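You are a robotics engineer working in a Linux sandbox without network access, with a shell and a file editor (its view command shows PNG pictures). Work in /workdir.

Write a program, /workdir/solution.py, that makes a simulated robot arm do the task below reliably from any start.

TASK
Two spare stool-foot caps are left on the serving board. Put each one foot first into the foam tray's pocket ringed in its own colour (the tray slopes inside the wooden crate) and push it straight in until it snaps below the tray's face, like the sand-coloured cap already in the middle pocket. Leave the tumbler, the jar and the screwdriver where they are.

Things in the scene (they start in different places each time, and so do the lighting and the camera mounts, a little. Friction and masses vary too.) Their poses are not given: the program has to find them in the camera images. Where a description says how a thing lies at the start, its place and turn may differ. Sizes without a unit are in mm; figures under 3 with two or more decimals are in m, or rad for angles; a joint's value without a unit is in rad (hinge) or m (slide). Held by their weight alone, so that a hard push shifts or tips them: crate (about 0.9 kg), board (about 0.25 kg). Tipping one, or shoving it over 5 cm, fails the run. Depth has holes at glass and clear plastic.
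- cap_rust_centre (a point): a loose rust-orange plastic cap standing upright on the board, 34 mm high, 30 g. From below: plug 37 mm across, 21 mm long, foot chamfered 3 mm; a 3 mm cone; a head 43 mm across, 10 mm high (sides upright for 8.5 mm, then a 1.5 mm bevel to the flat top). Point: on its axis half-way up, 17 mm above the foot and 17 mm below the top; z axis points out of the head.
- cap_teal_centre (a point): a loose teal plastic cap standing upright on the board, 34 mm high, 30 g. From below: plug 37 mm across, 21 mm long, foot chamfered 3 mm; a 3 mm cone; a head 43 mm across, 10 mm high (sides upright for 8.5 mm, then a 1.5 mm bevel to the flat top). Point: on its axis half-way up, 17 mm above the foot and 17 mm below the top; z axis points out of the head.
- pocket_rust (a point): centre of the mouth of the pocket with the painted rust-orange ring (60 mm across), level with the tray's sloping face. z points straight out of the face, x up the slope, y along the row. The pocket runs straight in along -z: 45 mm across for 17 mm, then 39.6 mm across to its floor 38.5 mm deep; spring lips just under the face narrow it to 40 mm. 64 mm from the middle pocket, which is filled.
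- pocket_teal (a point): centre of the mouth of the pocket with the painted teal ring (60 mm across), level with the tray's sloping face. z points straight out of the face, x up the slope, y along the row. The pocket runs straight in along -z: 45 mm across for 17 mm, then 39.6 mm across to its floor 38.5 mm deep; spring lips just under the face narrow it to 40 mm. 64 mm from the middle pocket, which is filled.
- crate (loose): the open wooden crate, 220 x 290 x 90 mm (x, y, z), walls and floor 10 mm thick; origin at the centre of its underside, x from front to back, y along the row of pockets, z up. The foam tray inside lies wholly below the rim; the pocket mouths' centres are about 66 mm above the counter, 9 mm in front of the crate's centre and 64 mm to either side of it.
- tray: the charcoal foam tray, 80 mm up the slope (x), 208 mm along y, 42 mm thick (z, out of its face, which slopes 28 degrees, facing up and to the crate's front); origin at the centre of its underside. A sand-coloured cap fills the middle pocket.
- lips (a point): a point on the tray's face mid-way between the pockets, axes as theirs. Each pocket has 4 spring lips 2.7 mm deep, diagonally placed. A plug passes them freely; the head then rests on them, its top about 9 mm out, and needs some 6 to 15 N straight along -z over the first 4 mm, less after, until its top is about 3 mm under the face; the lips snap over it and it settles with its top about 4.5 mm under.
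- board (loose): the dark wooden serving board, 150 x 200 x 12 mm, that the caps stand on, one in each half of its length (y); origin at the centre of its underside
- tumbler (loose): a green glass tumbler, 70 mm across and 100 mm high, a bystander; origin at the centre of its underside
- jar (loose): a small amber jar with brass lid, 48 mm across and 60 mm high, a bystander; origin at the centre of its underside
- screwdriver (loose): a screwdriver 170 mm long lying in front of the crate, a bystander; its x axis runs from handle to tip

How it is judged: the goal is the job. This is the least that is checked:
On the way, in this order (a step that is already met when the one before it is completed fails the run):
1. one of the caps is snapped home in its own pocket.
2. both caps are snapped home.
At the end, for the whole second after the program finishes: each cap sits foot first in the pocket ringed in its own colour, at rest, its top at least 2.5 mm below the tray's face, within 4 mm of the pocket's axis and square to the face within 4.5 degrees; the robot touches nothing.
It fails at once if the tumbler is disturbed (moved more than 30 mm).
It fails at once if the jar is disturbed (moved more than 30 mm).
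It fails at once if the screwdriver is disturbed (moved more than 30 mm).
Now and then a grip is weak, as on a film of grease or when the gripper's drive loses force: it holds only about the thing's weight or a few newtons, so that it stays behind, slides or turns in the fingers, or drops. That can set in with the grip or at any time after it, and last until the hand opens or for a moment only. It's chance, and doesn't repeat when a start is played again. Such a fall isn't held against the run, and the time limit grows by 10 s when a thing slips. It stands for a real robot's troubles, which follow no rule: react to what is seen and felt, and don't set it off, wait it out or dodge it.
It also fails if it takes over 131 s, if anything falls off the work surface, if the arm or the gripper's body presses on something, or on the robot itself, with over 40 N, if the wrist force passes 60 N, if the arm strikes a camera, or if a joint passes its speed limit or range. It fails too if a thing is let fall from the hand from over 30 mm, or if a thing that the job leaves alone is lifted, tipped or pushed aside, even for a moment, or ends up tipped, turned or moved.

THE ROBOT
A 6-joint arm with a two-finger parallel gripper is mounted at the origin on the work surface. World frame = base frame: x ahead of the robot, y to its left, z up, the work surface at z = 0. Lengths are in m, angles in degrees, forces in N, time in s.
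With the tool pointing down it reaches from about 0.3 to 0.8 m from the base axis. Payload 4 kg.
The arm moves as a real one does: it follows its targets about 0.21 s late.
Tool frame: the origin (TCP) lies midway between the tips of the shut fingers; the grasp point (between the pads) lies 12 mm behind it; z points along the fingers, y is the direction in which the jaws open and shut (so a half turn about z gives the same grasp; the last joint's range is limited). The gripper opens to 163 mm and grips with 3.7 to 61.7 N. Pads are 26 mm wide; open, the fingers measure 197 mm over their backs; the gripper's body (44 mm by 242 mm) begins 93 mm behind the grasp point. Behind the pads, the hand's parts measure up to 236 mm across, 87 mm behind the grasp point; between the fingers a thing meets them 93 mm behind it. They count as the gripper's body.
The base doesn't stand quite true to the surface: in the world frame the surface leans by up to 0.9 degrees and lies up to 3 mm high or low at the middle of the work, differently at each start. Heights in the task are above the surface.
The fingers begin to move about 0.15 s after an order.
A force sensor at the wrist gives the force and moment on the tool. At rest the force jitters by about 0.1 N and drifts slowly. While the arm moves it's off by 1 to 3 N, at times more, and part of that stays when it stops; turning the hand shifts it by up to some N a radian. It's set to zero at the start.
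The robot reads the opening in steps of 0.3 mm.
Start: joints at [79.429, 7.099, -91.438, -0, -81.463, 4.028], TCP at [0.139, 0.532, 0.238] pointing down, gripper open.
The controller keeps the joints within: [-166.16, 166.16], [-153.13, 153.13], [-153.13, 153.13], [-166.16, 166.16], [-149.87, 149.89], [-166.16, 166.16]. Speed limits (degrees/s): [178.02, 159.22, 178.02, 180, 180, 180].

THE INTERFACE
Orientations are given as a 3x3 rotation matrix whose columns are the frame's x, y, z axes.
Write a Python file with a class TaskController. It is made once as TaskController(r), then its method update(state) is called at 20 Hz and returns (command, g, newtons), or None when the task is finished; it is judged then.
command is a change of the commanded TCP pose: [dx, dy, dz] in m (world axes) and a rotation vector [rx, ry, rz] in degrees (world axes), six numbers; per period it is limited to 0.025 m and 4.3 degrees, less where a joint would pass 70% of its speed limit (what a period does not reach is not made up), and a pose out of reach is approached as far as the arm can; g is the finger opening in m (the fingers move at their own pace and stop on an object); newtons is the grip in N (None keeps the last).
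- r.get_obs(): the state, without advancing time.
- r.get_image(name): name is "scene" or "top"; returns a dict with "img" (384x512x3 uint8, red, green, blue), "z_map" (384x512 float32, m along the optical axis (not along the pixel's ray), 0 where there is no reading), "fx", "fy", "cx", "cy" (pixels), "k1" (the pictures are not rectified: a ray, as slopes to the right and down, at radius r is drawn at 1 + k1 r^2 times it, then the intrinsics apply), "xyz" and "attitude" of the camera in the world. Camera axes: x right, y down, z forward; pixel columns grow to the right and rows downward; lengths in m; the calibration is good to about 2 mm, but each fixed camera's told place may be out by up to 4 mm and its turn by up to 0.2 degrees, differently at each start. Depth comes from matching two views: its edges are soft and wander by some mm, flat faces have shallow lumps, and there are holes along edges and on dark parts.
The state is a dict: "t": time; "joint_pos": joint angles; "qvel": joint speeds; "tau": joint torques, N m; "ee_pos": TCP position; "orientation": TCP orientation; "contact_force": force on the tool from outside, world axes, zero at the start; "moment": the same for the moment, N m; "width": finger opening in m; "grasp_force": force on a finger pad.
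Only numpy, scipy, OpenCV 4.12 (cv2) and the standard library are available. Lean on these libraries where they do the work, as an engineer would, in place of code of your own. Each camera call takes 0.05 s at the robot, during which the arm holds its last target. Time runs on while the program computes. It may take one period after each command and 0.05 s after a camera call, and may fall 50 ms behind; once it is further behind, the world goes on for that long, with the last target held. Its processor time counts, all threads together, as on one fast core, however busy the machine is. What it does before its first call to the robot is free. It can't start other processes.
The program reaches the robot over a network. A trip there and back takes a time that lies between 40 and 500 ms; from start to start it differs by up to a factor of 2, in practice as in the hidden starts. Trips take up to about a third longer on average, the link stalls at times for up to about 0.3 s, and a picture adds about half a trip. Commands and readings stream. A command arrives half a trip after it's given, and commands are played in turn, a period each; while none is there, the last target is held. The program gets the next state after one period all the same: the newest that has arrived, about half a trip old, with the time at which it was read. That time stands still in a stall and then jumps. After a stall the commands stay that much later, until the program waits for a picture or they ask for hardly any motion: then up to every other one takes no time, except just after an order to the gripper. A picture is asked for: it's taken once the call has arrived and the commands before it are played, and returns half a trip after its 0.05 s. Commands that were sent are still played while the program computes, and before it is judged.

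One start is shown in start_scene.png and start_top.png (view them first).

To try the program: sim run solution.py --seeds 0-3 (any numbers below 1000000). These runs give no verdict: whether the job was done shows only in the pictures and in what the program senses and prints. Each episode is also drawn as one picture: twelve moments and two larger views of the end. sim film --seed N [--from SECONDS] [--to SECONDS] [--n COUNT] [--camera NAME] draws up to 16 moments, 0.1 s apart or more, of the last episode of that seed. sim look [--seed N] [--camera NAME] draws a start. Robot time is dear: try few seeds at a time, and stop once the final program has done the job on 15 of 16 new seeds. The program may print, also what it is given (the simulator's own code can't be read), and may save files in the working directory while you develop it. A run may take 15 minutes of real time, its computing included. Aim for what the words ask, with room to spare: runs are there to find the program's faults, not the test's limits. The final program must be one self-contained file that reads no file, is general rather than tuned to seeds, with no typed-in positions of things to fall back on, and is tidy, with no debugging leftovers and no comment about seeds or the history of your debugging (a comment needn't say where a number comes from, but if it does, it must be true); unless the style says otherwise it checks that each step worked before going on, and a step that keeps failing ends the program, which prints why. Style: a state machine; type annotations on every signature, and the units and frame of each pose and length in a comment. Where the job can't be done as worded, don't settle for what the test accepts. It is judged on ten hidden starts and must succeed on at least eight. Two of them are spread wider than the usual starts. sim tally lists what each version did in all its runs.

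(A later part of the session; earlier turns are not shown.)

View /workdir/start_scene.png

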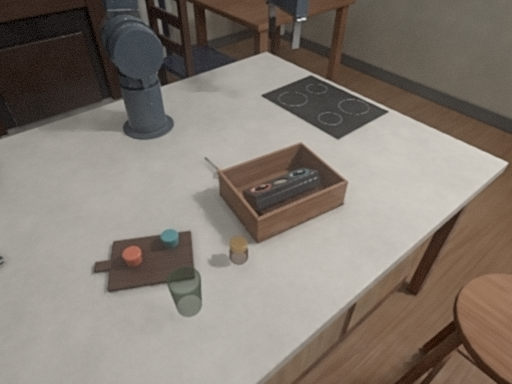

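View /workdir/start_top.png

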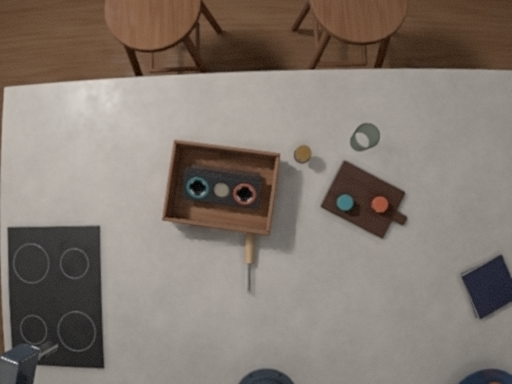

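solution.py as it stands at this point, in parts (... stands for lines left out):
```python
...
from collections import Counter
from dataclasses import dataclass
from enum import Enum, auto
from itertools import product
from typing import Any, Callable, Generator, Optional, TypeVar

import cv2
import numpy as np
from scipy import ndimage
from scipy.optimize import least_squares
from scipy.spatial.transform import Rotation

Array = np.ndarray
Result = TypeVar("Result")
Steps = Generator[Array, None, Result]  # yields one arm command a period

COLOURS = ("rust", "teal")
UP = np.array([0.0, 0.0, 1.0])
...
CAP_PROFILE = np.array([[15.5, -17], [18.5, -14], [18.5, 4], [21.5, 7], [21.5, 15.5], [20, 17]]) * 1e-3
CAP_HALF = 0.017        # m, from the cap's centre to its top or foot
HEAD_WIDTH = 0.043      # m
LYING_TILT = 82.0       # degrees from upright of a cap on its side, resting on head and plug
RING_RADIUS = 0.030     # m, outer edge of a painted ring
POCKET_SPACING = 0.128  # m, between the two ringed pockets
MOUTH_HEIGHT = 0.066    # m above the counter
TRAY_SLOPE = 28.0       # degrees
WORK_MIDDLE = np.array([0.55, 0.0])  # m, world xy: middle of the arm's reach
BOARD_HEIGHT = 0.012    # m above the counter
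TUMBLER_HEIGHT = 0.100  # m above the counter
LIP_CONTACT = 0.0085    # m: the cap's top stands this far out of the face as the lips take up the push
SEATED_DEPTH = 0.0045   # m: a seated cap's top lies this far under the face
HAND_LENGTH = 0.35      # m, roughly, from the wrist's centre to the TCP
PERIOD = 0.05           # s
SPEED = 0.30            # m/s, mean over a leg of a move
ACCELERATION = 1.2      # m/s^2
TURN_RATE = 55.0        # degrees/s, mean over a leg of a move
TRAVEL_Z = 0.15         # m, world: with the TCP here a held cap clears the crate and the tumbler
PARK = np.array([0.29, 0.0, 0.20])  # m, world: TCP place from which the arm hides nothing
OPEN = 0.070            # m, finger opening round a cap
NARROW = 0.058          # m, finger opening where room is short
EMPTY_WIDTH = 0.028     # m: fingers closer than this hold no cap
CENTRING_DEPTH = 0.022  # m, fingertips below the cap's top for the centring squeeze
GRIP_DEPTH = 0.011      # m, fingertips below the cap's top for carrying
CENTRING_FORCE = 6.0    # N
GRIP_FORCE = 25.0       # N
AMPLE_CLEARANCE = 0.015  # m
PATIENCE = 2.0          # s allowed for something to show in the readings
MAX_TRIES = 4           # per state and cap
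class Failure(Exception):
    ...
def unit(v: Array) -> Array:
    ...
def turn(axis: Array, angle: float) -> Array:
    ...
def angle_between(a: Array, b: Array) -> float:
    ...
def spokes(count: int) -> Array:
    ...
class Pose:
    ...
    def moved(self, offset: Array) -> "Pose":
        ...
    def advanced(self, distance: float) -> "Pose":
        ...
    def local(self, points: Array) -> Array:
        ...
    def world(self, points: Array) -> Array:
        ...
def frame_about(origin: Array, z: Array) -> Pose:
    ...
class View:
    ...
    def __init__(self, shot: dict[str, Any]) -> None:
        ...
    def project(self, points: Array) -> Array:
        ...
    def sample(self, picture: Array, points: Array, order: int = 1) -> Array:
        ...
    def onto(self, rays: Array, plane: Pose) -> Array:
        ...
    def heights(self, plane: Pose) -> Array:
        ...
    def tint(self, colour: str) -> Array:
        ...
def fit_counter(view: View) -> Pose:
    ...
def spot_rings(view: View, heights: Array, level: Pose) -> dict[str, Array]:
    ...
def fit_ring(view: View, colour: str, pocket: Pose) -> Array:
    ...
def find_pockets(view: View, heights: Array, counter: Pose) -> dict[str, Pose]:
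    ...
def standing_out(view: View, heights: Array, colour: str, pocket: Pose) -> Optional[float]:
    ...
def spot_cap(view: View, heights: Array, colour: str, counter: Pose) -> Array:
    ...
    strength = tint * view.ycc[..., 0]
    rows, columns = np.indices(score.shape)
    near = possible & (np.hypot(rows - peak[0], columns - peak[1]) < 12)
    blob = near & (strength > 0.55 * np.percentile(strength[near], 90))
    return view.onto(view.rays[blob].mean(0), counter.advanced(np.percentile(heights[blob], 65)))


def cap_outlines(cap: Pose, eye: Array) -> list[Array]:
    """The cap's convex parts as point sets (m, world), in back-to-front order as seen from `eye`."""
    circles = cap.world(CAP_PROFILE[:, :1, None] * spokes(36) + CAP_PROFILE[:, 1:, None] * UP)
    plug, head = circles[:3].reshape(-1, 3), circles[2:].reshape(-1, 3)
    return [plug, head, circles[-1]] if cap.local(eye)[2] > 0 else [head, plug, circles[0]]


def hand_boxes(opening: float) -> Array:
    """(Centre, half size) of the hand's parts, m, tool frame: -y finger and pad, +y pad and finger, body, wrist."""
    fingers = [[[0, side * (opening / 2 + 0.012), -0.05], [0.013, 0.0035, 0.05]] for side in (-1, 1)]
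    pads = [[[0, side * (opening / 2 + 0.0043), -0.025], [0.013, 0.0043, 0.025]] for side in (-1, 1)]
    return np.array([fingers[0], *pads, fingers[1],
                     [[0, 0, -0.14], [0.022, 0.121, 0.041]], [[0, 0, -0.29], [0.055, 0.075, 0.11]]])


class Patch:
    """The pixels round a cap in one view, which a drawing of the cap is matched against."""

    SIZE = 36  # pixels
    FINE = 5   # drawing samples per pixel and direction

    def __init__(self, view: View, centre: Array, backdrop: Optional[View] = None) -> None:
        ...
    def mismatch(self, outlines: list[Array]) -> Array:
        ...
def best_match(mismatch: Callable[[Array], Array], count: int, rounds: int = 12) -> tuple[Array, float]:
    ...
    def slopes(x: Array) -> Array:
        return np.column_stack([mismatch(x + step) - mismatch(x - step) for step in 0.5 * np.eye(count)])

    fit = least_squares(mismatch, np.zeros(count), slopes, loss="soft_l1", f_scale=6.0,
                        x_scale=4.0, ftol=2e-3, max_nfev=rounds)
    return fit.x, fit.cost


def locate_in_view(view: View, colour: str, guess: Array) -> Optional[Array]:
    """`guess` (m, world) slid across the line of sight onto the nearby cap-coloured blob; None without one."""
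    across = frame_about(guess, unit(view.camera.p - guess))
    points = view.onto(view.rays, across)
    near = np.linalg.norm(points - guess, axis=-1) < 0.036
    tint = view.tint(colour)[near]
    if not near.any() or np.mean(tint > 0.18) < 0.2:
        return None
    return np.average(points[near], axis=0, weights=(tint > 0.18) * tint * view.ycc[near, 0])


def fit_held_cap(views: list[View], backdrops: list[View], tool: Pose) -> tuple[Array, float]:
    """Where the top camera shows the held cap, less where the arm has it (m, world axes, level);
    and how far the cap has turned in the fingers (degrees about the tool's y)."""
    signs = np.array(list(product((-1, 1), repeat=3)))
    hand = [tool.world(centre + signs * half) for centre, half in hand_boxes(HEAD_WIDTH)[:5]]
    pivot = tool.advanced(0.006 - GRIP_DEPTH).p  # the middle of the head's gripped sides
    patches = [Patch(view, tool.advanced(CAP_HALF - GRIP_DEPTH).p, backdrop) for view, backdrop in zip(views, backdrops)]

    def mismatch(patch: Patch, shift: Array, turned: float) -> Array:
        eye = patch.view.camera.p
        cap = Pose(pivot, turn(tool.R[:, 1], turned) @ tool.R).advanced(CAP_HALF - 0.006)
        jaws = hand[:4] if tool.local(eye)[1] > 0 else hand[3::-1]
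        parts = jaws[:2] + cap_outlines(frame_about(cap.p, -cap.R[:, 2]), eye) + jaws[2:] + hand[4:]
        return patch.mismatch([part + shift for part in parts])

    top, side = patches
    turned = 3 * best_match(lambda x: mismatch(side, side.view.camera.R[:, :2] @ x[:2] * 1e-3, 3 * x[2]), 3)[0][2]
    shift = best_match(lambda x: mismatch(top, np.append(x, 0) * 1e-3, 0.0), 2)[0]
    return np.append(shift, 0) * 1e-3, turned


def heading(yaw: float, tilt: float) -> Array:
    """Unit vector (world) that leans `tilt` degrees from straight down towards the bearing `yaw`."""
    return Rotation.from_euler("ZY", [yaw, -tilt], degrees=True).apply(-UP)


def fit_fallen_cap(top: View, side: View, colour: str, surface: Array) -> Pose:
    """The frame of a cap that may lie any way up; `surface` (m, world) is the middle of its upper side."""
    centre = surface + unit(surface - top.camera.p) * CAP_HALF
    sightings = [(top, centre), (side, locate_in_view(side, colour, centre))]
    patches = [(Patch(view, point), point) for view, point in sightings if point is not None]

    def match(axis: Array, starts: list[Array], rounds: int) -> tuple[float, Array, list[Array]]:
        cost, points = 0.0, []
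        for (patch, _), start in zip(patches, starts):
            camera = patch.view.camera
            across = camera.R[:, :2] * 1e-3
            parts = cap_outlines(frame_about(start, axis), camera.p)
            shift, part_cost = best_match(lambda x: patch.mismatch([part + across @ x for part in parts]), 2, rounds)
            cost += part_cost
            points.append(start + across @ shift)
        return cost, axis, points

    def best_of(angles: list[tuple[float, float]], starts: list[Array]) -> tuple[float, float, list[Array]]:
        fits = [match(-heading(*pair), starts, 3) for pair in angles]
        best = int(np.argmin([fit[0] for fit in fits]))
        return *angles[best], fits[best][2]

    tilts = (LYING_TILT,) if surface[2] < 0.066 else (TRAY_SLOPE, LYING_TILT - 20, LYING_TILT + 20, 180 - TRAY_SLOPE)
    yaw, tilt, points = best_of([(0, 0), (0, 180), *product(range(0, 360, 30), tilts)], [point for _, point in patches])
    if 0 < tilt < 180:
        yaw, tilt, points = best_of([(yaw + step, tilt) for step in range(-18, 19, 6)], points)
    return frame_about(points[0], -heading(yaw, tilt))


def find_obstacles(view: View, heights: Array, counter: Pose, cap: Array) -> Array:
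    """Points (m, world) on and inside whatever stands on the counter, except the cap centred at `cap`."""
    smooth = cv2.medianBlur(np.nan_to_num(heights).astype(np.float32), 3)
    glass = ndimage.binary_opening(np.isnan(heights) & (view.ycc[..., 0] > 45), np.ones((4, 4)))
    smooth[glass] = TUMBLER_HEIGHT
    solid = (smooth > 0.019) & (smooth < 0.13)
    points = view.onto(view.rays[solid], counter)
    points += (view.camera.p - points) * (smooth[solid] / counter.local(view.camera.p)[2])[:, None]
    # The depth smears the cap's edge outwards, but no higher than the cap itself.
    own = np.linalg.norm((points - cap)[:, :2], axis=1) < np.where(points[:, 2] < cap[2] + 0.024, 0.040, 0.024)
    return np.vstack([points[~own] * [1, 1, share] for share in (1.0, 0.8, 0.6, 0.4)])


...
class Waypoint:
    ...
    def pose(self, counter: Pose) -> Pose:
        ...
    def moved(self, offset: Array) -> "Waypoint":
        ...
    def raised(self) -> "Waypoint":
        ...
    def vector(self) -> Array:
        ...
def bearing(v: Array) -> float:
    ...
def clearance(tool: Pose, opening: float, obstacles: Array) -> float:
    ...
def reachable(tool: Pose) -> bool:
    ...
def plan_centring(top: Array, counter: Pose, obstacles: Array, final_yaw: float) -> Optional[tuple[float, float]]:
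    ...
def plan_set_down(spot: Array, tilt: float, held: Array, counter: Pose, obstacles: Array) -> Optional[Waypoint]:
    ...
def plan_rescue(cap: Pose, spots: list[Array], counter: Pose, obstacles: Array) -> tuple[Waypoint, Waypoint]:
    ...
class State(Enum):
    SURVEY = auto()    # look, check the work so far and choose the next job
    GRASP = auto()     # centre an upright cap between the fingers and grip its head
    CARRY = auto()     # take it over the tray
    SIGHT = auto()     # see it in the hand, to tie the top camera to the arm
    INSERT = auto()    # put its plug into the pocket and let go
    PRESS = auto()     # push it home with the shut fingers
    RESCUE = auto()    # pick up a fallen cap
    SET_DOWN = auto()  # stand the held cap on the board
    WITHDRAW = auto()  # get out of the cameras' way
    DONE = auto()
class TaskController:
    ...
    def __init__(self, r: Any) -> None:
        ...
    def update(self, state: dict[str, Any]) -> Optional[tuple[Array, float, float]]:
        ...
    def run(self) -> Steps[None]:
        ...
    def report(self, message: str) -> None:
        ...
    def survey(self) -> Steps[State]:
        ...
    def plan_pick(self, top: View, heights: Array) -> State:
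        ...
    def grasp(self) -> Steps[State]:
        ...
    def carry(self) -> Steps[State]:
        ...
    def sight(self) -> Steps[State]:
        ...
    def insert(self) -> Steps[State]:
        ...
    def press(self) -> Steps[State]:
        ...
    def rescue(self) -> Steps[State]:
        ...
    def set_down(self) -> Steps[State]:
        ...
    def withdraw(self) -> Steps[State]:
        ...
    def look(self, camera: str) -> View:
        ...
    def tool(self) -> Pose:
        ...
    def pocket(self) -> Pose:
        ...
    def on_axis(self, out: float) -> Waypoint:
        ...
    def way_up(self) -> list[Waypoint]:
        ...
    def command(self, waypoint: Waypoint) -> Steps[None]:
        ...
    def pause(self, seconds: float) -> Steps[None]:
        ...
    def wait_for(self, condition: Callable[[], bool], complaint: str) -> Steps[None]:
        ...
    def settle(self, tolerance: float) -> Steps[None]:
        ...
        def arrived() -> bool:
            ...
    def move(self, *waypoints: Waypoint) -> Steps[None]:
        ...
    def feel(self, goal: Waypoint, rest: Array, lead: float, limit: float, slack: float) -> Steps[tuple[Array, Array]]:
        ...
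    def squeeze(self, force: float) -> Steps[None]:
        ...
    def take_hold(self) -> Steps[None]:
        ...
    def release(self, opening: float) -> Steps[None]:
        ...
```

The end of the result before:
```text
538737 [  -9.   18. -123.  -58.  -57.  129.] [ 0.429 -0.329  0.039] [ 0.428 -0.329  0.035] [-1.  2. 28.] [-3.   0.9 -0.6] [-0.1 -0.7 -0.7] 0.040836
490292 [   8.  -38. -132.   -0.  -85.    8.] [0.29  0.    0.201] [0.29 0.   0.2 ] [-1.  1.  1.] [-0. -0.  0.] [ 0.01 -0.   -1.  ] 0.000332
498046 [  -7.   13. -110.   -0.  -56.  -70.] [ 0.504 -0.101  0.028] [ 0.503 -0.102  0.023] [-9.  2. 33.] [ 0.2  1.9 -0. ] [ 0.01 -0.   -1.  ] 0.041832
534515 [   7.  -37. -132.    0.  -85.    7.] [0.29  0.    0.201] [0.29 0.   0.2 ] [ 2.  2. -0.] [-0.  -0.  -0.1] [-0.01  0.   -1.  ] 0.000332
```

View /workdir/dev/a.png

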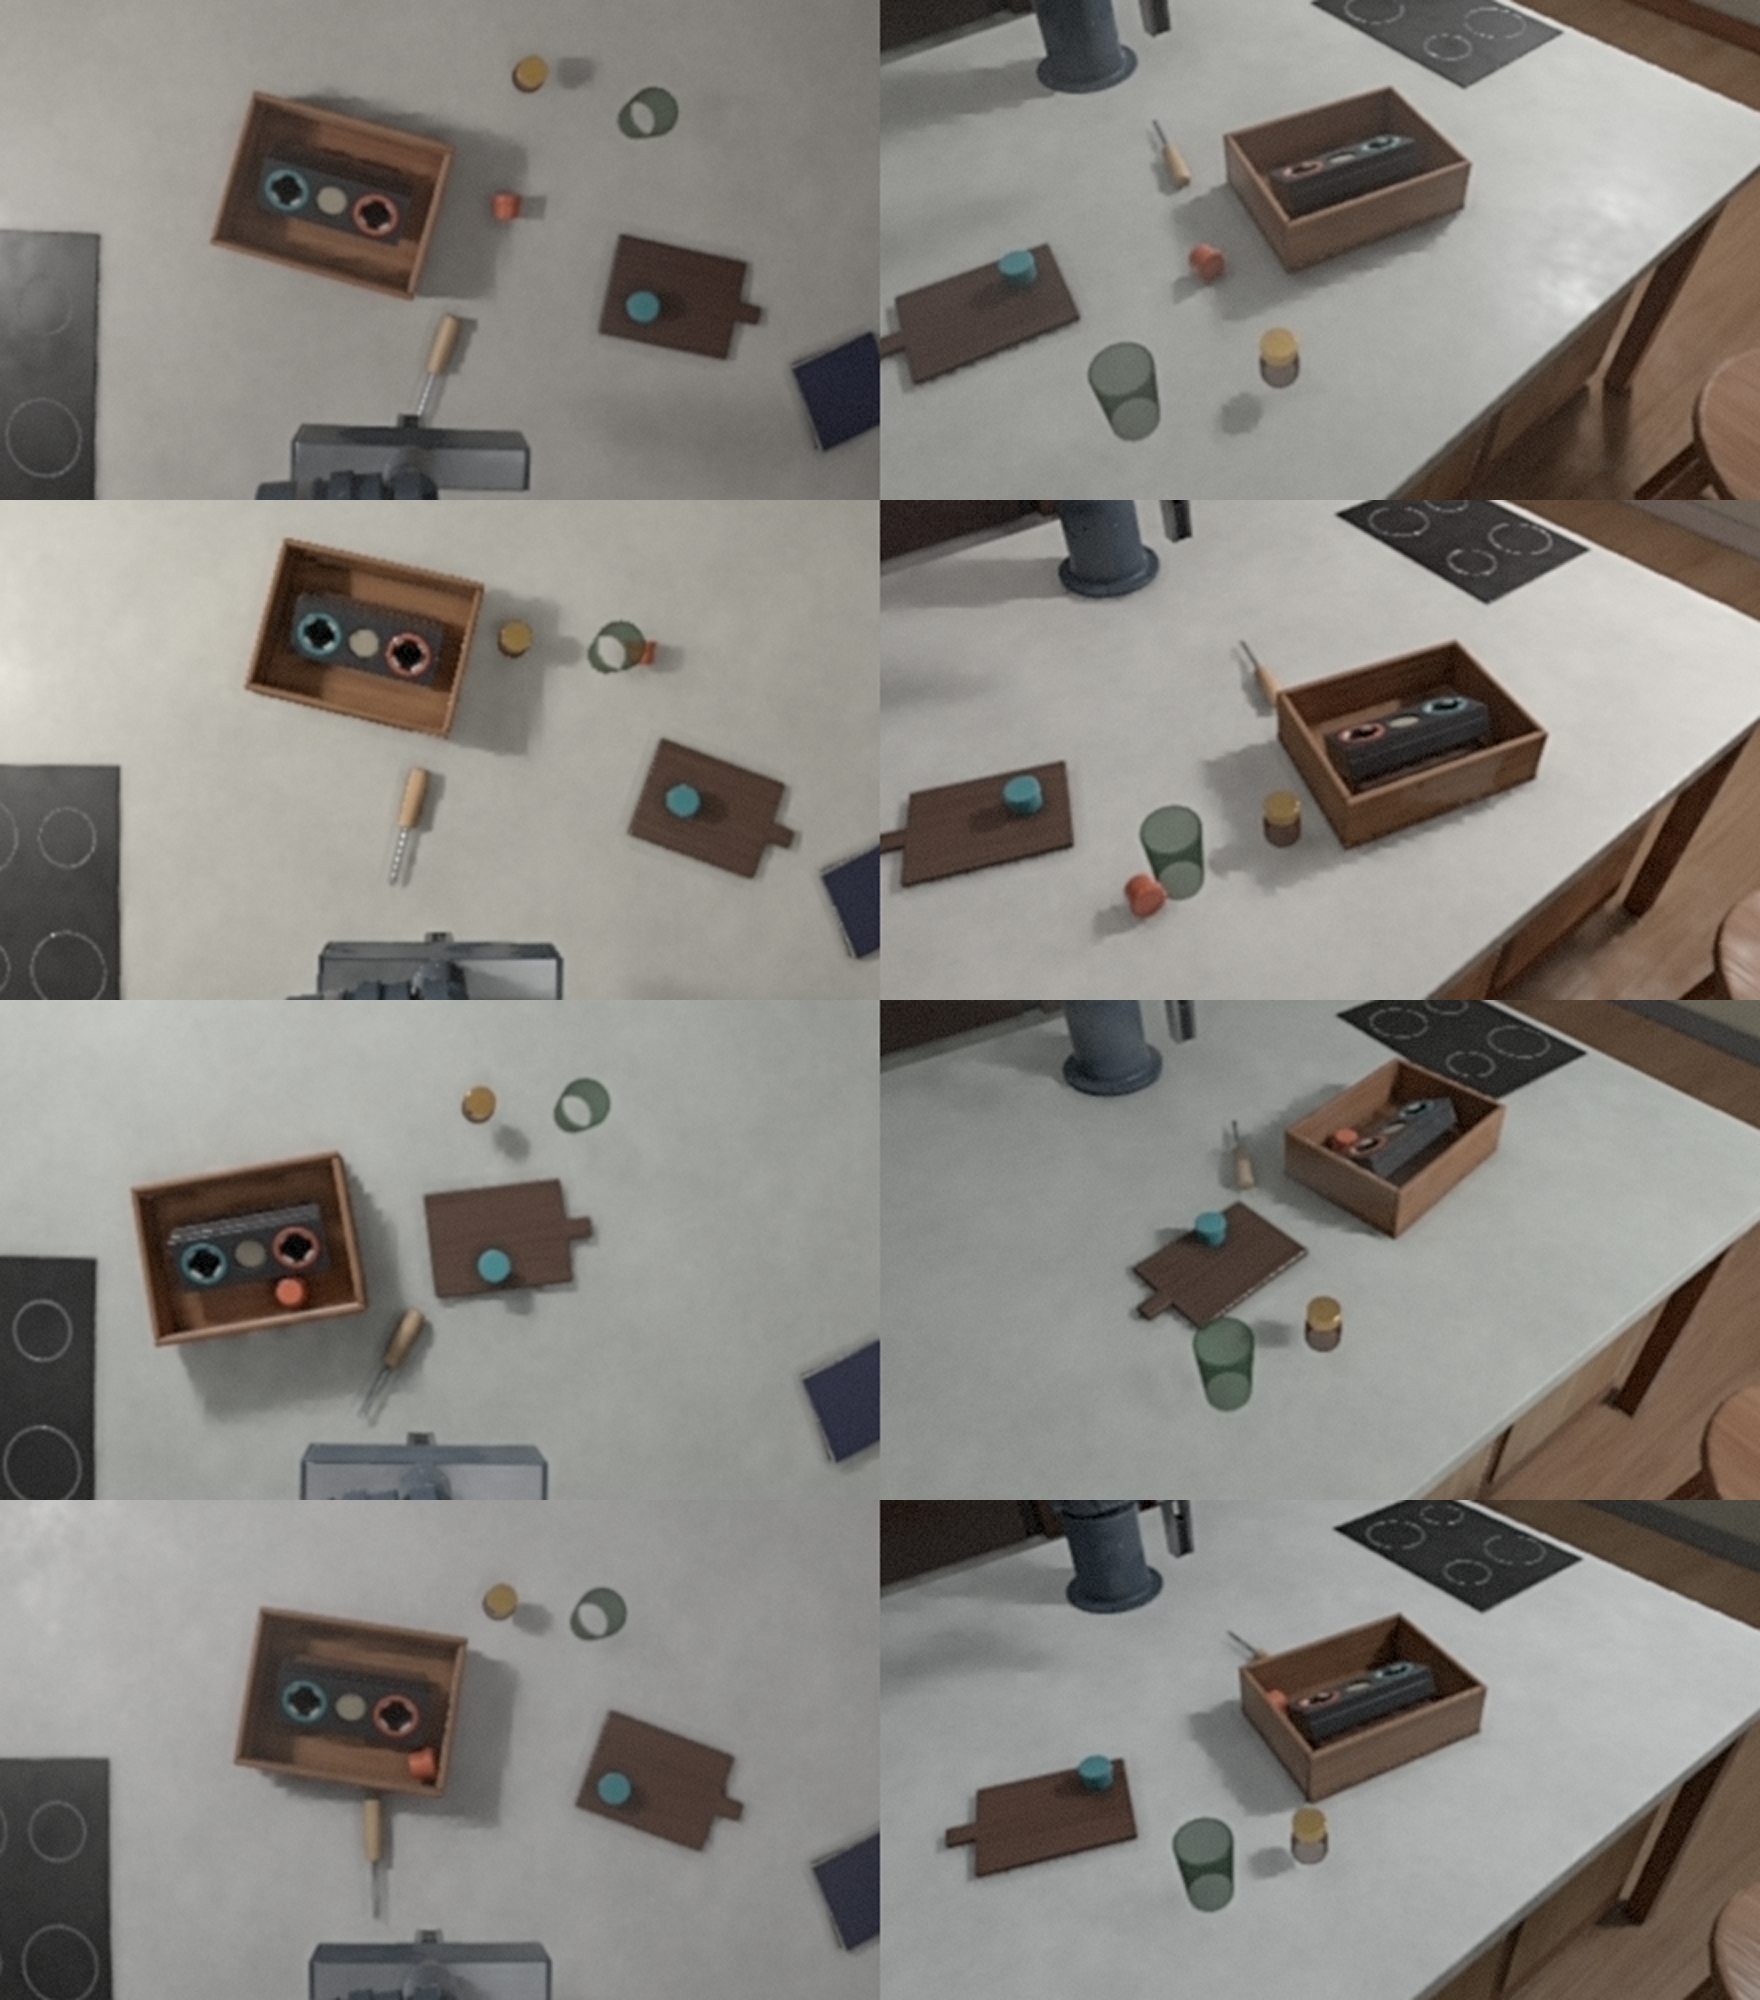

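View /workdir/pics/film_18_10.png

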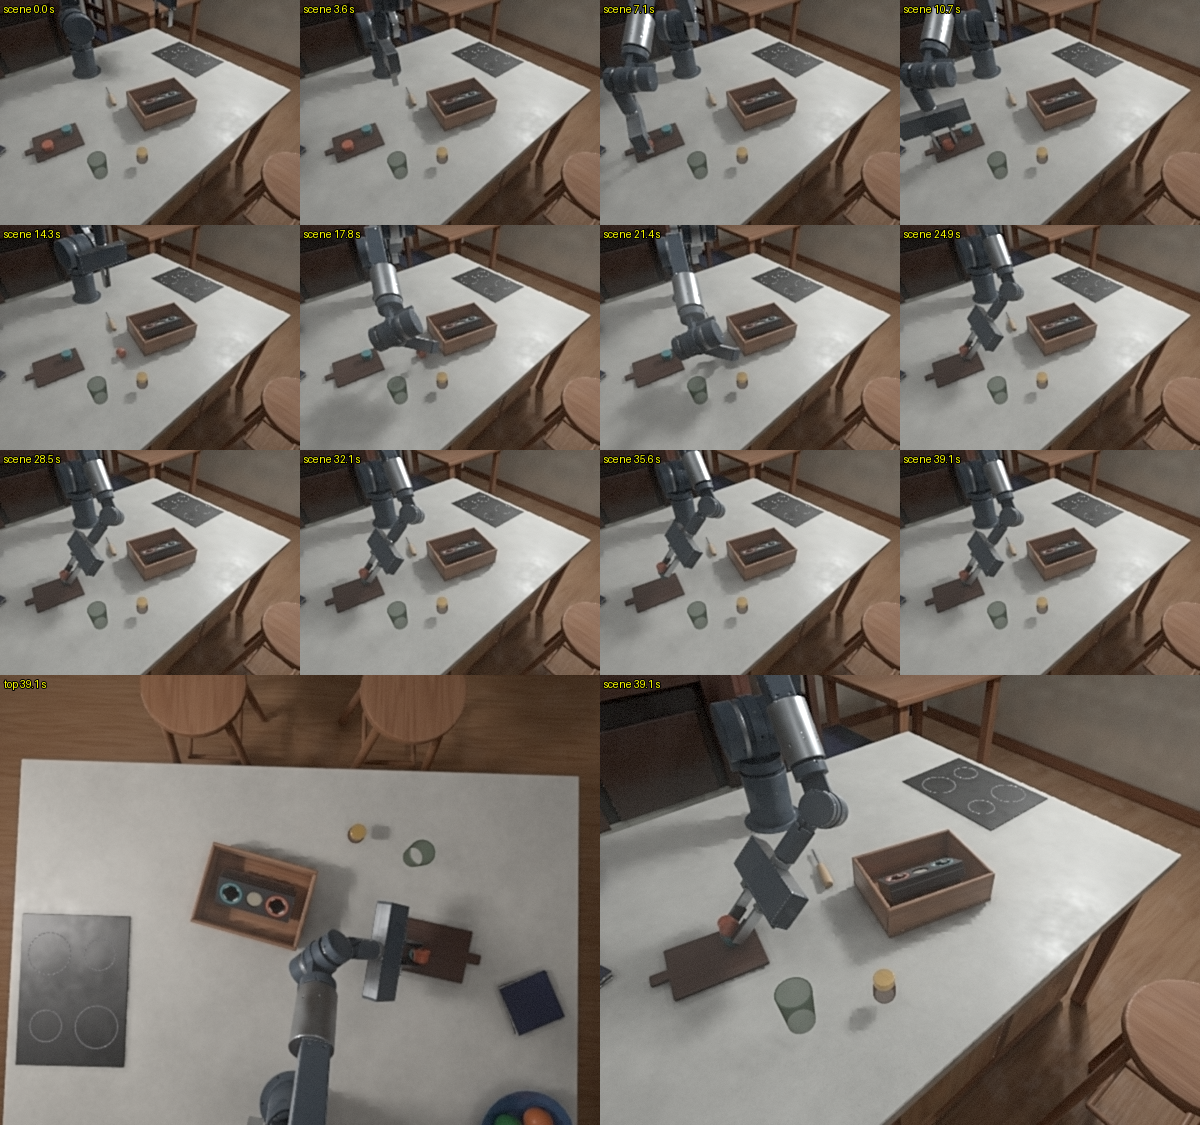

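```bash
cd /workdir; cat > dev/t5.py <<'E'
import pickle,sys,time
sys.path.insert(0,'.')
from solution import *
np.set_printoptions(linewidth=200,suppress=True)
C=[]
for f in(538737,498046,534515):
    im,log=pickle.load(open(f'data/r_{f}.pkl','rb'));C.append((f,'rust',im[2][4],im[3][4]))
for i,k in((3,'teal'),(4,'teal'),(7,'teal'),(2,'rust'),(0,'teal')):
    d=pickle.load(open(f'data/s{i}.pkl','rb'));C.append((i,k,d['top'][0],d['scene'][0]))
T=[]
for n,k,a,b in C:
    v,s=View(a),View(b);c=fit_counter(v);h=v.heights(c);c0=Pose(c.p*[1,1,0],c.R);p=spot_cap(v,h,k,c0);ce=p+unit(p-v.camera.p)*.017;row=[]
    print(n,c0.local(p)[2].round(4))
    for w,q in((v,ce),(s,locate_in_view(s,k,ce))):
        if q is None: q=ce;print('none')
        P=Patch(w,q);ac=w.camera.R[:,:2]*1e-3;R=[]
        for ang in [(0,0),(0,180),*product(range(0,360,30),[82])]:
            parts=cap_outlines(frame_about(q,-heading(*ang)),w.camera.p)
            x,co=best_match(lambda x:P.mismatch([t+ac@x for t in parts]),2,8);R.append((co,P.mismatch([t+ac@x for t in parts])))
        print((np.array([r[0] for r in R])/100).round())
        g=lambda r:np.dstack([128+4*r[:1296].reshape(36,36)]*3)
        row+=[cv2.cvtColor(P.pixels,cv2.COLOR_YCrCb2BGR)*1.4,cv2.cvtColor(P.behind,cv2.COLOR_YCrCb2BGR)*1.4,g(min(R,key=lambda r:r[0])[1]),g(R[0][1])]
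    T.append(np.hstack(row))
cv2.imwrite('dev/a.png',cv2.resize(np.vstack(T).clip(0,255).astype(np.uint8),None,fx=6,fy=6,interpolation=0))
E
OMP_NUM_THREADS=1 python3 dev/t5.py
```

View /workdir/dev/a.png

```text
538737 0.0376
[ 91.  80. 137. 152. 114.  95. 130. 139. 105. 138. 122.  89. 112. 134.]
[ 83.  80.  96. 135. 157. 100. 104. 108.  66. 116. 149. 102. 134.  94.]
498046 0.042
[248. 219. 287. 282. 295. 341. 418. 318. 299. 369. 406. 379. 373. 308.]
[ 99. 104. 161. 167. 179. 161. 152. 168. 167. 172. 177. 146. 131. 137.]
534515 0.0468
[194. 172. 204. 198. 240. 204. 233. 260. 225. 214. 246. 251. 234. 250.]
none
[136. 119. 169. 162. 137. 110. 125. 183. 175. 136. 134. 138. 141. 176.]
3 0.0446
[ 38.  50. 160. 124. 115. 122. 169. 116.  99. 108. 111.  97.  93. 119.]
[ 68. 107. 144. 178. 172. 162. 162. 132. 155. 170. 161. 172. 172. 125.]
4 0.0467
[ 29.  31. 108. 119. 121. 123. 114. 127. 117.  86.  75.  94.  85.  88.]
[277. 254. 223. 317. 420. 387. 309. 232. 229. 335. 389. 383. 240. 191.]
7 0.0467
[ 33.  35. 131. 139. 184. 163. 167. 172. 150. 125. 101. 105. 104. 107.]
[118. 142. 153. 180. 248. 217. 179. 167. 182. 206. 221. 188. 152. 141.]
2 0.0438
[ 28.  38.  93. 107. 127. 108.  92. 114. 126.  87.  70.  83.  80.  79.]
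[ 56. 121. 151. 229. 264. 207. 183. 170. 192. 205. 201. 250. 198. 114.]
0 0.0447
[ 75.  87. 157. 181. 210. 180. 163. 199. 192. 147. 138. 157. 159. 144.]
[ 42.  86. 109. 172. 204. 141. 138. 127. 135. 153. 149. 177. 150.  80.]
```

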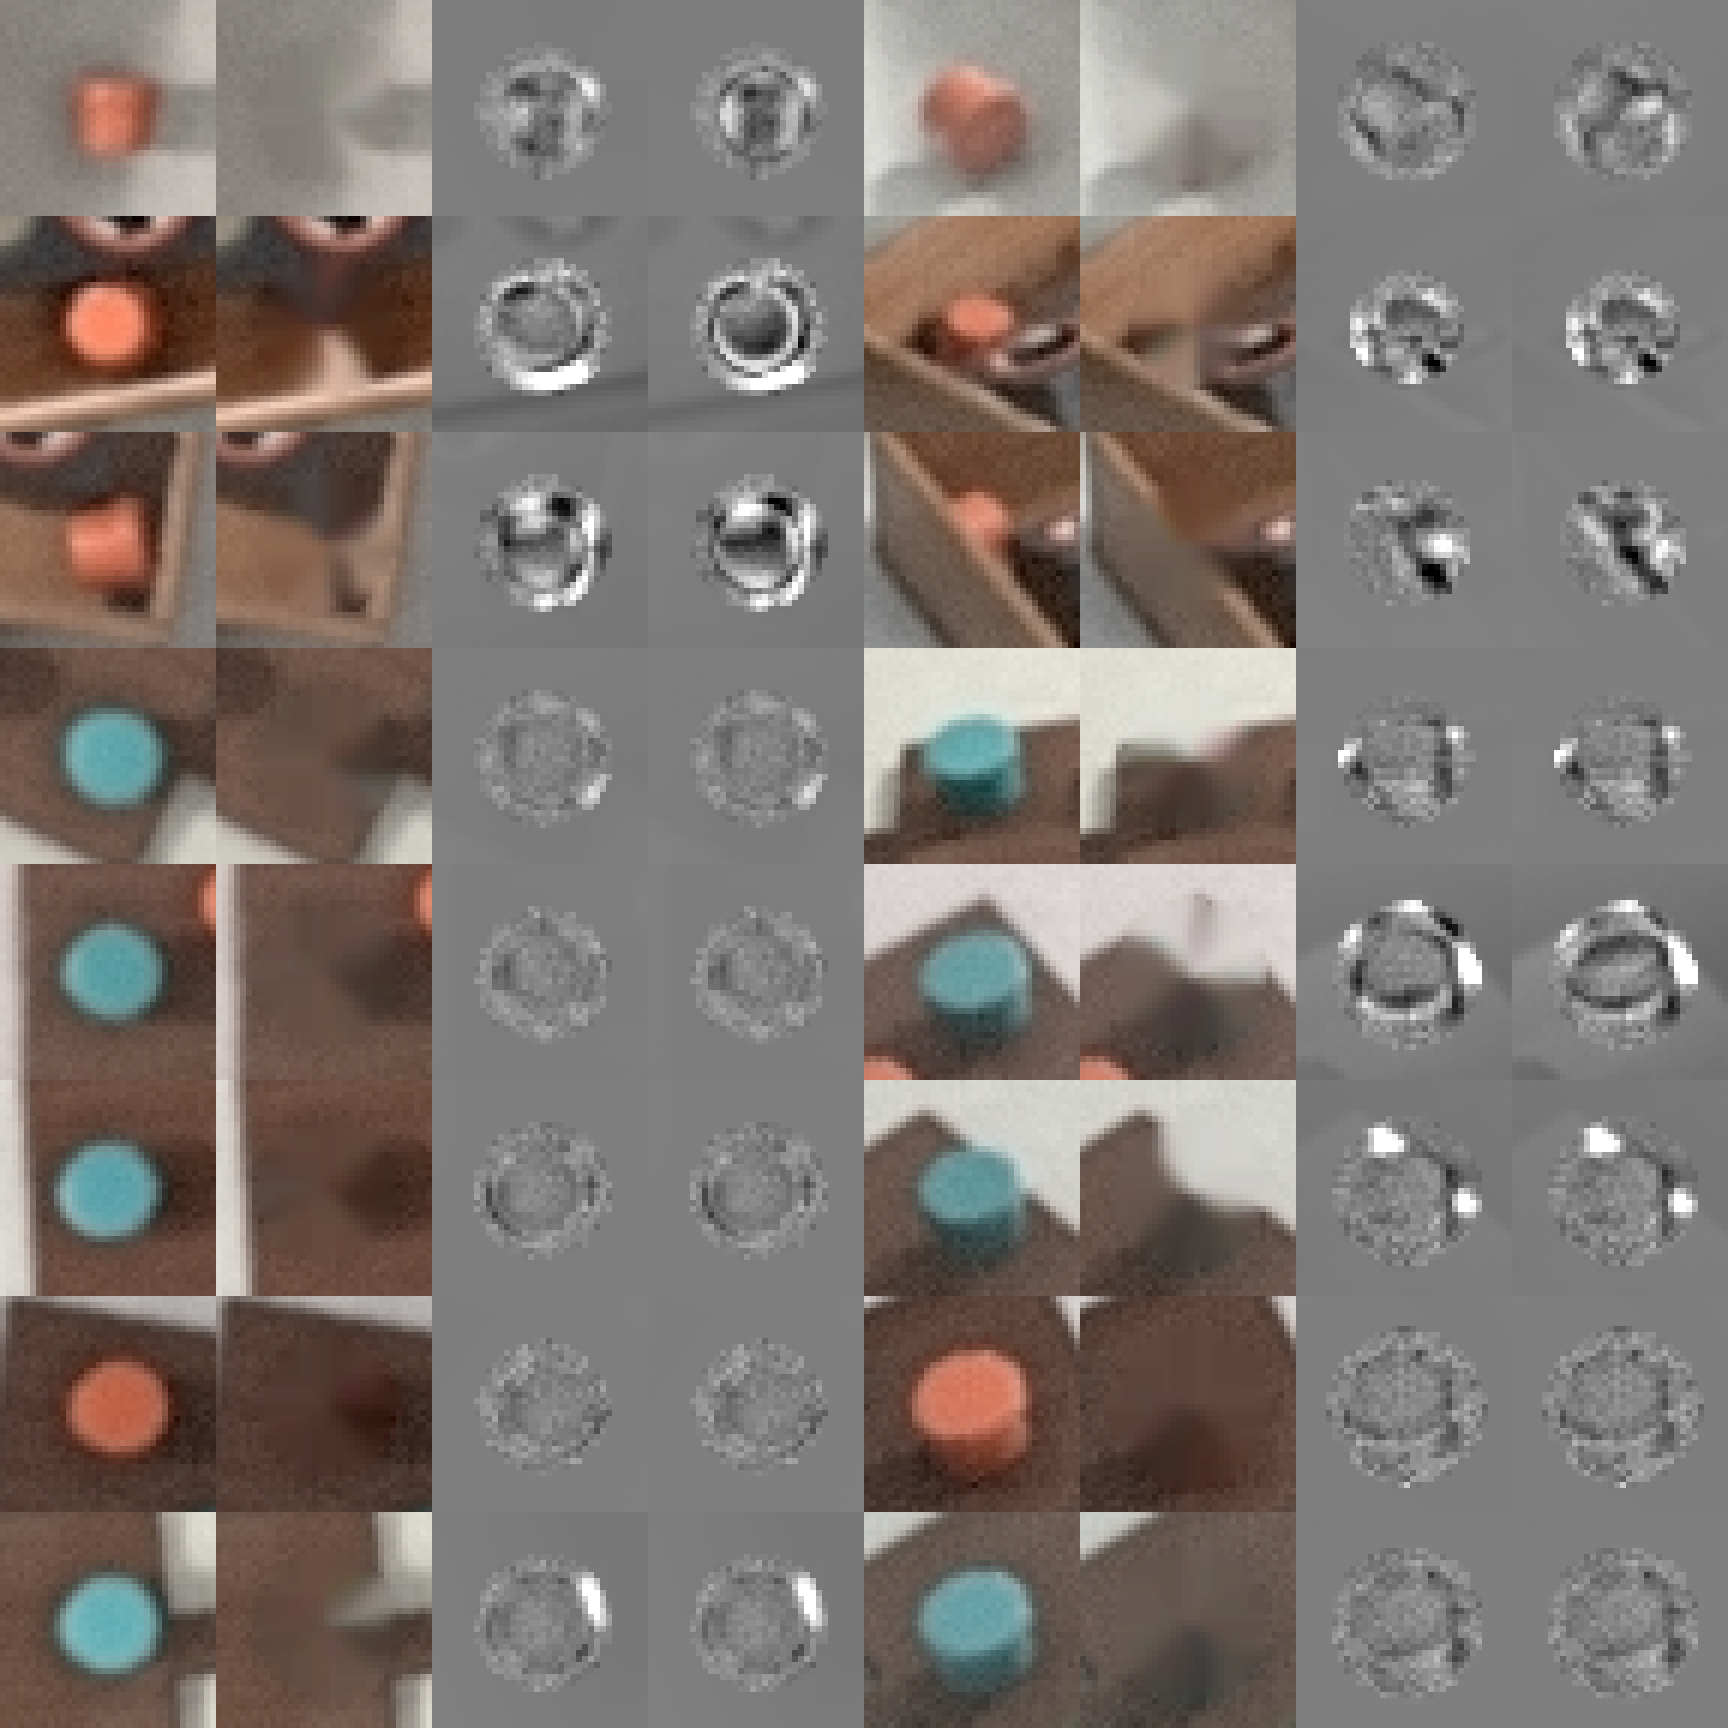

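```bash
cd /workdir; cp solution.py dev/sol_v1.py; python3 - <<'E'
s=open('solution.py').read()
def sub(a,b,new):
    global s
    i=s.index(a); j=s.index(b,i); s=s[:i]+new+s[j:]
def rep(a,b):
    global s
    assert a in s,a
    s=s.replace(a,b)
sub('def cap_outlines','def hand_boxes','''def cap_facets(cap: Pose, eye: Array) -> tuple[list[Array], Array]:
    """The cap's facets that face `eye` (m, world), back to front: their corners (m, world), and their
    shading terms, which are low-order functions of the normal."""
    circles = CAP_PROFILE[:, :1, None] * spokes(24) + CAP_PROFILE[:, 1:, None] * UP
    following = np.roll(circles, -1, axis=1)
    quads = np.stack([circles[:-1], following[:-1], following[1:], circles[1:]], axis=2).reshape(-1, 4, 3)
    facets = [circles[0], *quads, circles[-1]]
    normals = np.vstack([-UP, unit(np.cross(quads[:, 1] - quads[:, 0], quads[:, 3] - quads[:, 0])), UP])
    eye = cap.local(eye)
    order = [i for i, facet in enumerate(facets) if normals[i] @ (eye - facet[0]) > 0][::1 if eye[2] > 0 else -1]
    x, y, z = normals[order].T
    return [cap.world(facets[i]) for i in order], np.column_stack([np.ones_like(x), x, y, z, x * x - y * y, x * y])


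''')
sub('class Patch:','def locate_in_view','''def paint_out(view: View, caps: list[Pose]) -> Array:
    """The view's picture (YCrCb) with these caps replaced by their surroundings."""
    holes = np.zeros(view.depth.shape, np.uint8)
    for cap in caps:
        corners = view.project(np.vstack(cap_facets(cap, view.camera.p)[0]))
        cv2.fillConvexPoly(holes, cv2.convexHull(np.round(corners).astype(np.int32)), 1)
    channels = cv2.split(np.round(view.ycc + [0, 128, 128]).astype(np.uint8))
    filled = [cv2.inpaint(channel, cv2.dilate(holes, None, iterations=margin), 2, cv2.INPAINT_NS)
              for channel, margin in zip(channels, (1, 3, 3))]
    return np.dstack(filled) - np.float32([0, 128, 128])


class Patch:
    """The pixels round a cap in one view, which drawings of the cap are matched against."""

    SIZE = 34  # pixels
    FINE = 4   # drawing samples per pixel and direction

    def __init__(self, view: View, backdrop: Array, centre: Array) -> None:
        """`backdrop` is the same picture (YCrCb) without the cap; `centre` (m, world) is near the cap's."""
        self.view, self.centre = view, centre
        corner = np.round(view.project(centre) - self.SIZE / 2).astype(int)
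        self.corner = np.clip(corner, 0, np.array(view.depth.shape[::-1]) - self.SIZE)
        window = tuple(slice(start, start + self.SIZE) for start in self.corner[::-1])
        self.pixels = view.ycc[window].reshape(-1, 3)
        down, right = np.indices((self.SIZE, self.SIZE)).reshape(2, -1) / self.SIZE - 0.5
        # Shadows may have dimmed the backdrop, and not evenly.
        self.behind = [np.column_stack([np.ones_like(down), channel, channel * down, channel * right])
                       for channel in backdrop[window].reshape(-1, 3).T]

    def match(self, shapes: list[Array], terms: Array) -> tuple[float, Array]:
        """Draw convex shapes (m, world) back to front, each shaded by the best-fitting mix of its row of `terms`,
        and slide the drawing over the patch. Returns the least cost and the shift (m, world axes, level)."""
        size, fine = self.SIZE, self.FINE
        labels = np.zeros((size * fine, size * fine), np.uint8)
        for label, points in enumerate(shapes, 1):
            corners = ((self.view.project(points) - self.corner + 0.5) * fine - 0.5) * 16
            cv2.fillConvexPoly(labels, cv2.convexHull(corners.astype(np.int32)), label, cv2.LINE_8, 4)
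        drawing = block_diag(1, terms).astype(np.float32)[labels]
        blurred = [cv2.GaussianBlur(drawing, (0, 0), blur * fine) for blur in (0.7, 1.7)]  # pixels: brightness, colour

        def residuals(shift: Array) -> Array:
            warp = np.column_stack([fine * np.eye(2), (0.5 - shift) * fine - 0.5])
            sharp, soft = (cv2.warpAffine(layers, warp, (size, size), flags=cv2.INTER_LINEAR | cv2.WARP_INVERSE_MAP,
                                          borderMode=cv2.BORDER_REPLICATE).reshape(size * size, -1) for layers in blurred)
            left = []
            for layers, behind, seen, weight in zip((sharp, soft, soft), self.behind, self.pixels.T, (1, 2, 2)):
                design = np.hstack([layers[:, :1] * behind, layers[:, 1:]])
                shades = np.linalg.solve(design.T @ design + 0.05 * np.eye(design.shape[1]), design.T @ seen)
                left.append(weight * (design @ shades - seen))
            return np.concatenate(left)

        def slopes(shift: Array) -> Array:
            return np.column_stack([2 * (residuals(shift + step) - residuals(shift - step)) for step in np.eye(2) / 4])

        fit = least_squares(residuals, np.zeros(2), slopes, loss="soft_l1", f_scale=4.0, x_scale=2.0, ftol=3e-3, max_nfev=10)
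        pixels_per_mm = (self.view.project(self.centre + 0.001 * np.eye(3)[:2]) - self.view.project(self.centre)).T
        return fit.cost, np.append(0.001 * np.linalg.solve(pixels_per_mm, fit.x), 0)


''')
sub('def fit_held_cap','def heading','''def fit_held_cap(views: list[View], backdrops: list[Array], tool: Pose) -> tuple[Array, float]:
    """Where the top view shows the held cap, less where `tool` would have it (m, world axes, level);
    and how far the cap has turned in the fingers, roughly (degrees about the tool's y)."""
    signs = np.array(list(product((-1, 1), repeat=3)))
    hand = [tool.world(centre + signs * half) for centre, half in hand_boxes(HEAD_WIDTH)[:5]]
    pivot = tool.advanced(0.006 - GRIP_DEPTH).p  # the middle of the head's gripped sides
    patches = [Patch(view, backdrop, tool.p) for view, backdrop in zip(views, backdrops)]

    def match(patch: Patch, turned: float) -> tuple[float, Array]:
        eye = patch.view.camera.p
        axis = -turn(tool.R[:, 1], turned) @ tool.R[:, 2]
        facets, terms = cap_facets(frame_about(pivot, axis).advanced(0.006 - CAP_HALF), eye)
        jaws = hand[:4] if tool.local(eye)[1] > 0 else hand[3::-1]
        return patch.match(jaws[:2] + facets + jaws[2:] + hand[4:], block_diag(np.eye(2), terms, np.eye(3)))

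    fits = {turned: [match(patch, turned) for patch in patches] for turned in (0, -14, 14, -28, 28)}
    turned = min(fits, key=lambda angle: np.prod([cost for cost, _ in fits[angle]]))
    return fits[0][0][1], turned


''')
sub('def fit_fallen_cap','def find_obstacles','''def fit_fallen_cap(views: list[View], backdrops: list[Array], colour: str, surface: Array) -> Pose:
    """The frame of a cap that may lie any way up; `surface` (m, world) is the middle of its upper side."""
    centre = surface + unit(surface - views[0].camera.p) * CAP_HALF
    sightings = zip(views, backdrops, (centre, locate_in_view(views[1], colour, centre)))
    patches = [Patch(*sighting) for sighting in sightings if sighting[2] is not None]

    def match(yaw: float, tilt: float) -> tuple[float, float, float, Array]:
        fits = [patch.match(*cap_facets(frame_about(patch.centre, -heading(yaw, tilt)), patch.view.camera.p))
                for patch in patches]
        return float(np.prod([cost for cost, _ in fits])), yaw, tilt, fits[0][1]

    on_tray = surface[2] > MOUTH_HEIGHT
    tilts = (TRAY_SLOPE, LYING_TILT, 180 - TRAY_SLOPE) if on_tray else (LYING_TILT,)
    _, yaw, tilt, shift = min(match(*pair) for pair in [(0, 0), (0, 180), *product(range(0, 360, 30), tilts)])
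    if 0 < tilt < 180:
        _, yaw, tilt, shift = min(match(yaw + step, tilt) for step in (-14, -7, 0, 7, 14, 170, 190))
    return frame_about(centre + shift, -heading(yaw, tilt))


''')
rep('from scipy.optimize','from scipy.linalg import block_diag\nfrom scipy.optimize')
rep('''def fit_held_cap''','''def empty_backdrop(view: View, caps: dict[str, Pose]) -> Array:
    """The view's picture (YCrCb) as it would be without the caps, whose frames are known roughly."""
    backdrop = paint_out(view, list(caps.values()))
    for _ in range(2):
        caps = {colour: cap.moved(Patch(view, backdrop, cap.p).match(*cap_facets(cap, view.camera.p))[1])
                for colour, cap in caps.items()}
        backdrop = paint_out(view, list(caps.values()))
    return backdrop


def fit_held_cap''')
open('solution.py','w').write(s)
E
cat > dev/t6.py <<'E'
import pickle,sys,time,glob
sys.path.insert(0,'.')
from solution import *
import sol_v1
np.set_printoptions(linewidth=200,suppress=True)
LOG=[];m0=Patch.match
def m(s,*a): r=m0(s,*a);LOG.append((s.view.k1,r[0]));return r
Patch.match=m
def base(a,b):
    v,s=View(a),View(b);c=fit_counter(v);h=v.heights(c);c0=Pose(c.p*[1,1,0],c.R)
    caps={k:Pose(spot_cap(v,h,k,c0),c0.R).advanced(-.017) for k in COLOURS}
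    return [empty_backdrop(w,caps if 'dict' in str(empty_backdrop.__annotations__) else list(caps.values())) for w in(v,s)],c0
def fall(n,k,a,b,B,c0):
    v,s=View(a),View(b);h=v.heights(fit_counter(v));p=spot_cap(v,h,k,c0);LOG.clear();t=time.process_time()
    f=fit_fallen_cap([v,s],B,k,p);o=''
    for w in(v,s):
        c=np.array([x[1] for x in LOG if x[0]==w.k1])/100
        if len(c):o+=' | up %.0f inv %.0f lie %.0f@%d opp %.0f'%(c[0],c[1],c[2:].min(),30*c[2:14].argmin(),c[2+(c[2:14].argmin()+6)%12])
    print(n,k,'h %.0f tilt %.0f yaw %.0f t %.1f'%(c0.local(p)[2]*1e3,angle_between(f.R[:,2],UP),bearing(-f.R[:,2]),time.process_time()-t),o)
    return np.hstack([cv2.getRectSubPix(w.rgb,(36,36),tuple(w.project(f.p).round()+.5)) for w in(v,s)])
if __name__=='__main__':
  T=[]
  if len(sys.argv)<2:
   for i in range(8):
    d=pickle.load(open(f'data/s{i}.pkl','rb'));B,c0=base(d['top'][0],d['scene'][0])
    for k in COLOURS:fall(i,k,d['top'][1],d['scene'][1],B,c0)
  for f in sys.argv[1:] or glob.glob('data/r_*'):
    im,log=pickle.load(open(f,'rb'));B,c0=base(im[0][4],im[1][4])
    for i in range(2,len(im)):
        tag,col,cam,st,d,b=im[i]
        if tag=='survey' and cam=='scene':T.append(fall(f,col,im[i-1][4],d,B,c0))
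        if tag=='sight' and cam=='top':
            V=[View(d),View(im[i-1][4])];tool=Pose(st['ee_pos']-b,st['orientation']);LOG.clear();t=time.process_time()
            s,tu=fit_held_cap(V,B,tool);t=time.process_time()-t;s1,_=sol_v1.fit_held_cap(V,[View(im[0][4]),View(im[1][4])],tool)
            c=(np.array([x[1] for x in LOG]).reshape(-1,2).T/100).round()
            print(f,col,'held',(s*1e3).round(1)[:2],(s1*1e3).round(1)[:2],[((fit_held_cap(V,B,tool.moved(o))[0]+o-s)*1e3).round(1)[:2].tolist() for o in np.array([[.007,.006,0],[-.007,-.006,0]])],tu,round(t,2),*c)
  T+=[T[0]*0]*(-len(T)%4)
  cv2.imwrite('dev/a.png',cv2.resize((1.4*np.vstack([np.hstack(T[i:i+4]) for i in range(0,len(T),4)])).clip(0,255).astype(np.uint8)[...,::-1],None,fx=6,fy=6,interpolation=cv2.INTER_CUBIC))
E
OMP_NUM_THREADS=1 python3 dev/t6.py
```

```text
0 rust h 46 tilt 0 yaw 0 t 0.3  | up 56 inv 63 lie 137@300 opp 218 | up 94 inv 263 lie 130@330 opp 251
0 teal h 45 tilt 0 yaw 0 t 0.3  | up 58 inv 73 lie 129@330 opp 192 | up 73 inv 229 lie 123@330 opp 213
1 rust h 45 tilt 0 yaw 0 t 0.3  | up 55 inv 61 lie 123@210 opp 181 | up 89 inv 237 lie 162@0 opp 194
1 teal h 46 tilt 0 yaw 0 t 0.3  | up 54 inv 58 lie 119@240 opp 156 | up 80 inv 210 lie 144@330 opp 233
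2 rust h 44 tilt 0 yaw 0 t 0.3  | up 67 inv 78 lie 115@240 opp 158 | up 82 inv 289 lie 157@330 opp 281
2 teal h 46 tilt 0 yaw 0 t 0.3  | up 72 inv 81 lie 122@240 opp 148 | up 84 inv 255 lie 158@330 opp 267
3 rust h 45 tilt 0 yaw 0 t 0.3  | up 52 inv 56 lie 109@270 opp 157 | up 65 inv 165 lie 108@330 opp 189
3 teal h 45 tilt 0 yaw 0 t 0.3  | up 53 inv 65 lie 112@180 opp 173 | up 69 inv 183 lie 123@330 opp 195
4 rust h 45 tilt 0 yaw 0 t 0.2  | up 180 inv 191 lie 234@330 opp 273 | up 121 inv 287 lie 173@0 opp 275
4 teal h 46 tilt 0 yaw 0 t 0.3  | up 93 inv 98 lie 143@240 opp 184 | up 128 inv 248 lie 188@330 opp 274
5 rust h 45 tilt 0 yaw 0 t 0.3  | up 296 inv 305 lie 348@300 opp 376 | up 100 inv 223 lie 148@0 opp 210
5 teal h 47 tilt 0 yaw 0 t 0.3  | up 324 inv 346 lie 371@210 opp 410 | up 108 inv 222 lie 150@0 opp 223
6 rust h 46 tilt 0 yaw 0 t 0.3  | up 48 inv 49 lie 83@210 opp 100 | up 77 inv 198 lie 115@330 opp 197
6 teal h 46 tilt 0 yaw 0 t 0.3  | up 51 inv 57 lie 83@330 opp 107 | up 96 inv 257 lie 141@0 opp 239
7 rust h 44 tilt 0 yaw 0 t 0.3  | up 54 inv 61 lie 115@330 opp 159 | up 79 inv 262 lie 144@330 opp 256
7 teal h 46 tilt 0 yaw 0 t 0.3  | up 61 inv 68 lie 133@240 opp 206 | up 69 inv 187 lie 108@330 opp 191
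data/r_540513.pkl rust held [-3.7 -3.3] [-3.3 -3. ] [[-0.1, 0.5], [0.3, -0.1]] 0 0.13 [384. 406. 387. 419. 395.] [395. 404. 419. 421. 438.]
data/r_540513.pkl teal held [-0.9 -0.1] [-0.3 -0.1] [[-0.2, 0.0], [0.4, -0.3]] 0 0.13 [399. 419. 402. 431. 415.] [445. 453. 468. 470. 476.]
data/r_498046.pkl rust h 42 tilt 180 yaw 0 t 0.3  | up 252 inv 203 lie 254@90 opp 258 | up 165 inv 189 lie 155@270 opp 157
data/r_479264.pkl rust held [-2.6 -3. ] [-0.6 -3.6] [[0.0, -0.5], [-0.1, 0.1]] 0 0.14 [484. 534. 447. 562. 458.] [186. 200. 216. 222. 221.]
data/r_479264.pkl teal held [-1.7 -0. ] [ 0.1 -0.3] [[-0.3, -0.2], [-0.4, 0.3]] 14 0.12 [507. 533. 469. 564. 495.] [187. 192. 201. 209. 206.]
data/r_538737.pkl rust h 38 tilt 82 yaw 180 t 0.5  | up 261 inv 255 lie 202@180 opp 241 | up 275 inv 269 lie 202@180 opp 282
data/r_505827.pkl rust held [2. 1.] [1.4 1.2] [[0.0, -0.2], [-0.6, 0.5]] 0 0.16 [481. 516. 487. 546. 495.] [263. 276. 285. 298. 293.]
data/r_505827.pkl teal held [ 0.1 -0.2] [ 0.4 -0.2] [[-0.1, -0.4], [-0.2, 0.3]] 0 0.14 [410. 460. 408. 493. 426.] [263. 276. 285. 301. 291.]
data/r_534515.pkl rust h 47 tilt 82 yaw 104 t 0.2  | up 229 inv 205 lie 154@90 opp 220
data/r_534515.pkl rust h 46 tilt 82 yaw 97 t 0.2  | up 235 inv 212 lie 157@90 opp 223
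data/r_534515.pkl rust h 46 tilt 82 yaw 97 t 0.2  | up 235 inv 212 lie 155@90 opp 219
data/r_534515.pkl rust h 46 tilt 82 yaw 97 t 0.2  | up 232 inv 208 lie 155@90 opp 222
data/r_490292.pkl rust h 74 tilt 82 yaw -150 t 0.7  | up 192 inv 258 lie 144@120 opp 225
data/r_490292.pkl rust h 75 tilt 82 yaw -150 t 0.7  | up 212 inv 220 lie 110@120 opp 171
data/r_490292.pkl rust h 74 tilt 82 yaw -150 t 0.7  | up 195 inv 220 lie 104@120 opp 175
data/r_490292.pkl rust h 72 tilt 82 yaw 120 t 0.6  | up 171 inv 219 lie 92@120 opp 168
data/r_499735.pkl rust held [-2.   0.1] [-1.6  0.6] [[1.0, -0.6], [-0.2, 0.1]] 0 0.13 [315. 343. 300. 351. 279.] [349. 378. 381. 421. 426.]
data/r_499735.pkl teal held [-0.8 -1. ] [-0.9  0.1] [[0.8, -0.7], [-0.2, 0.4]] 28 0.11 [308. 327. 284. 330. 256.] [386. 425. 431. 484. 456.]
```

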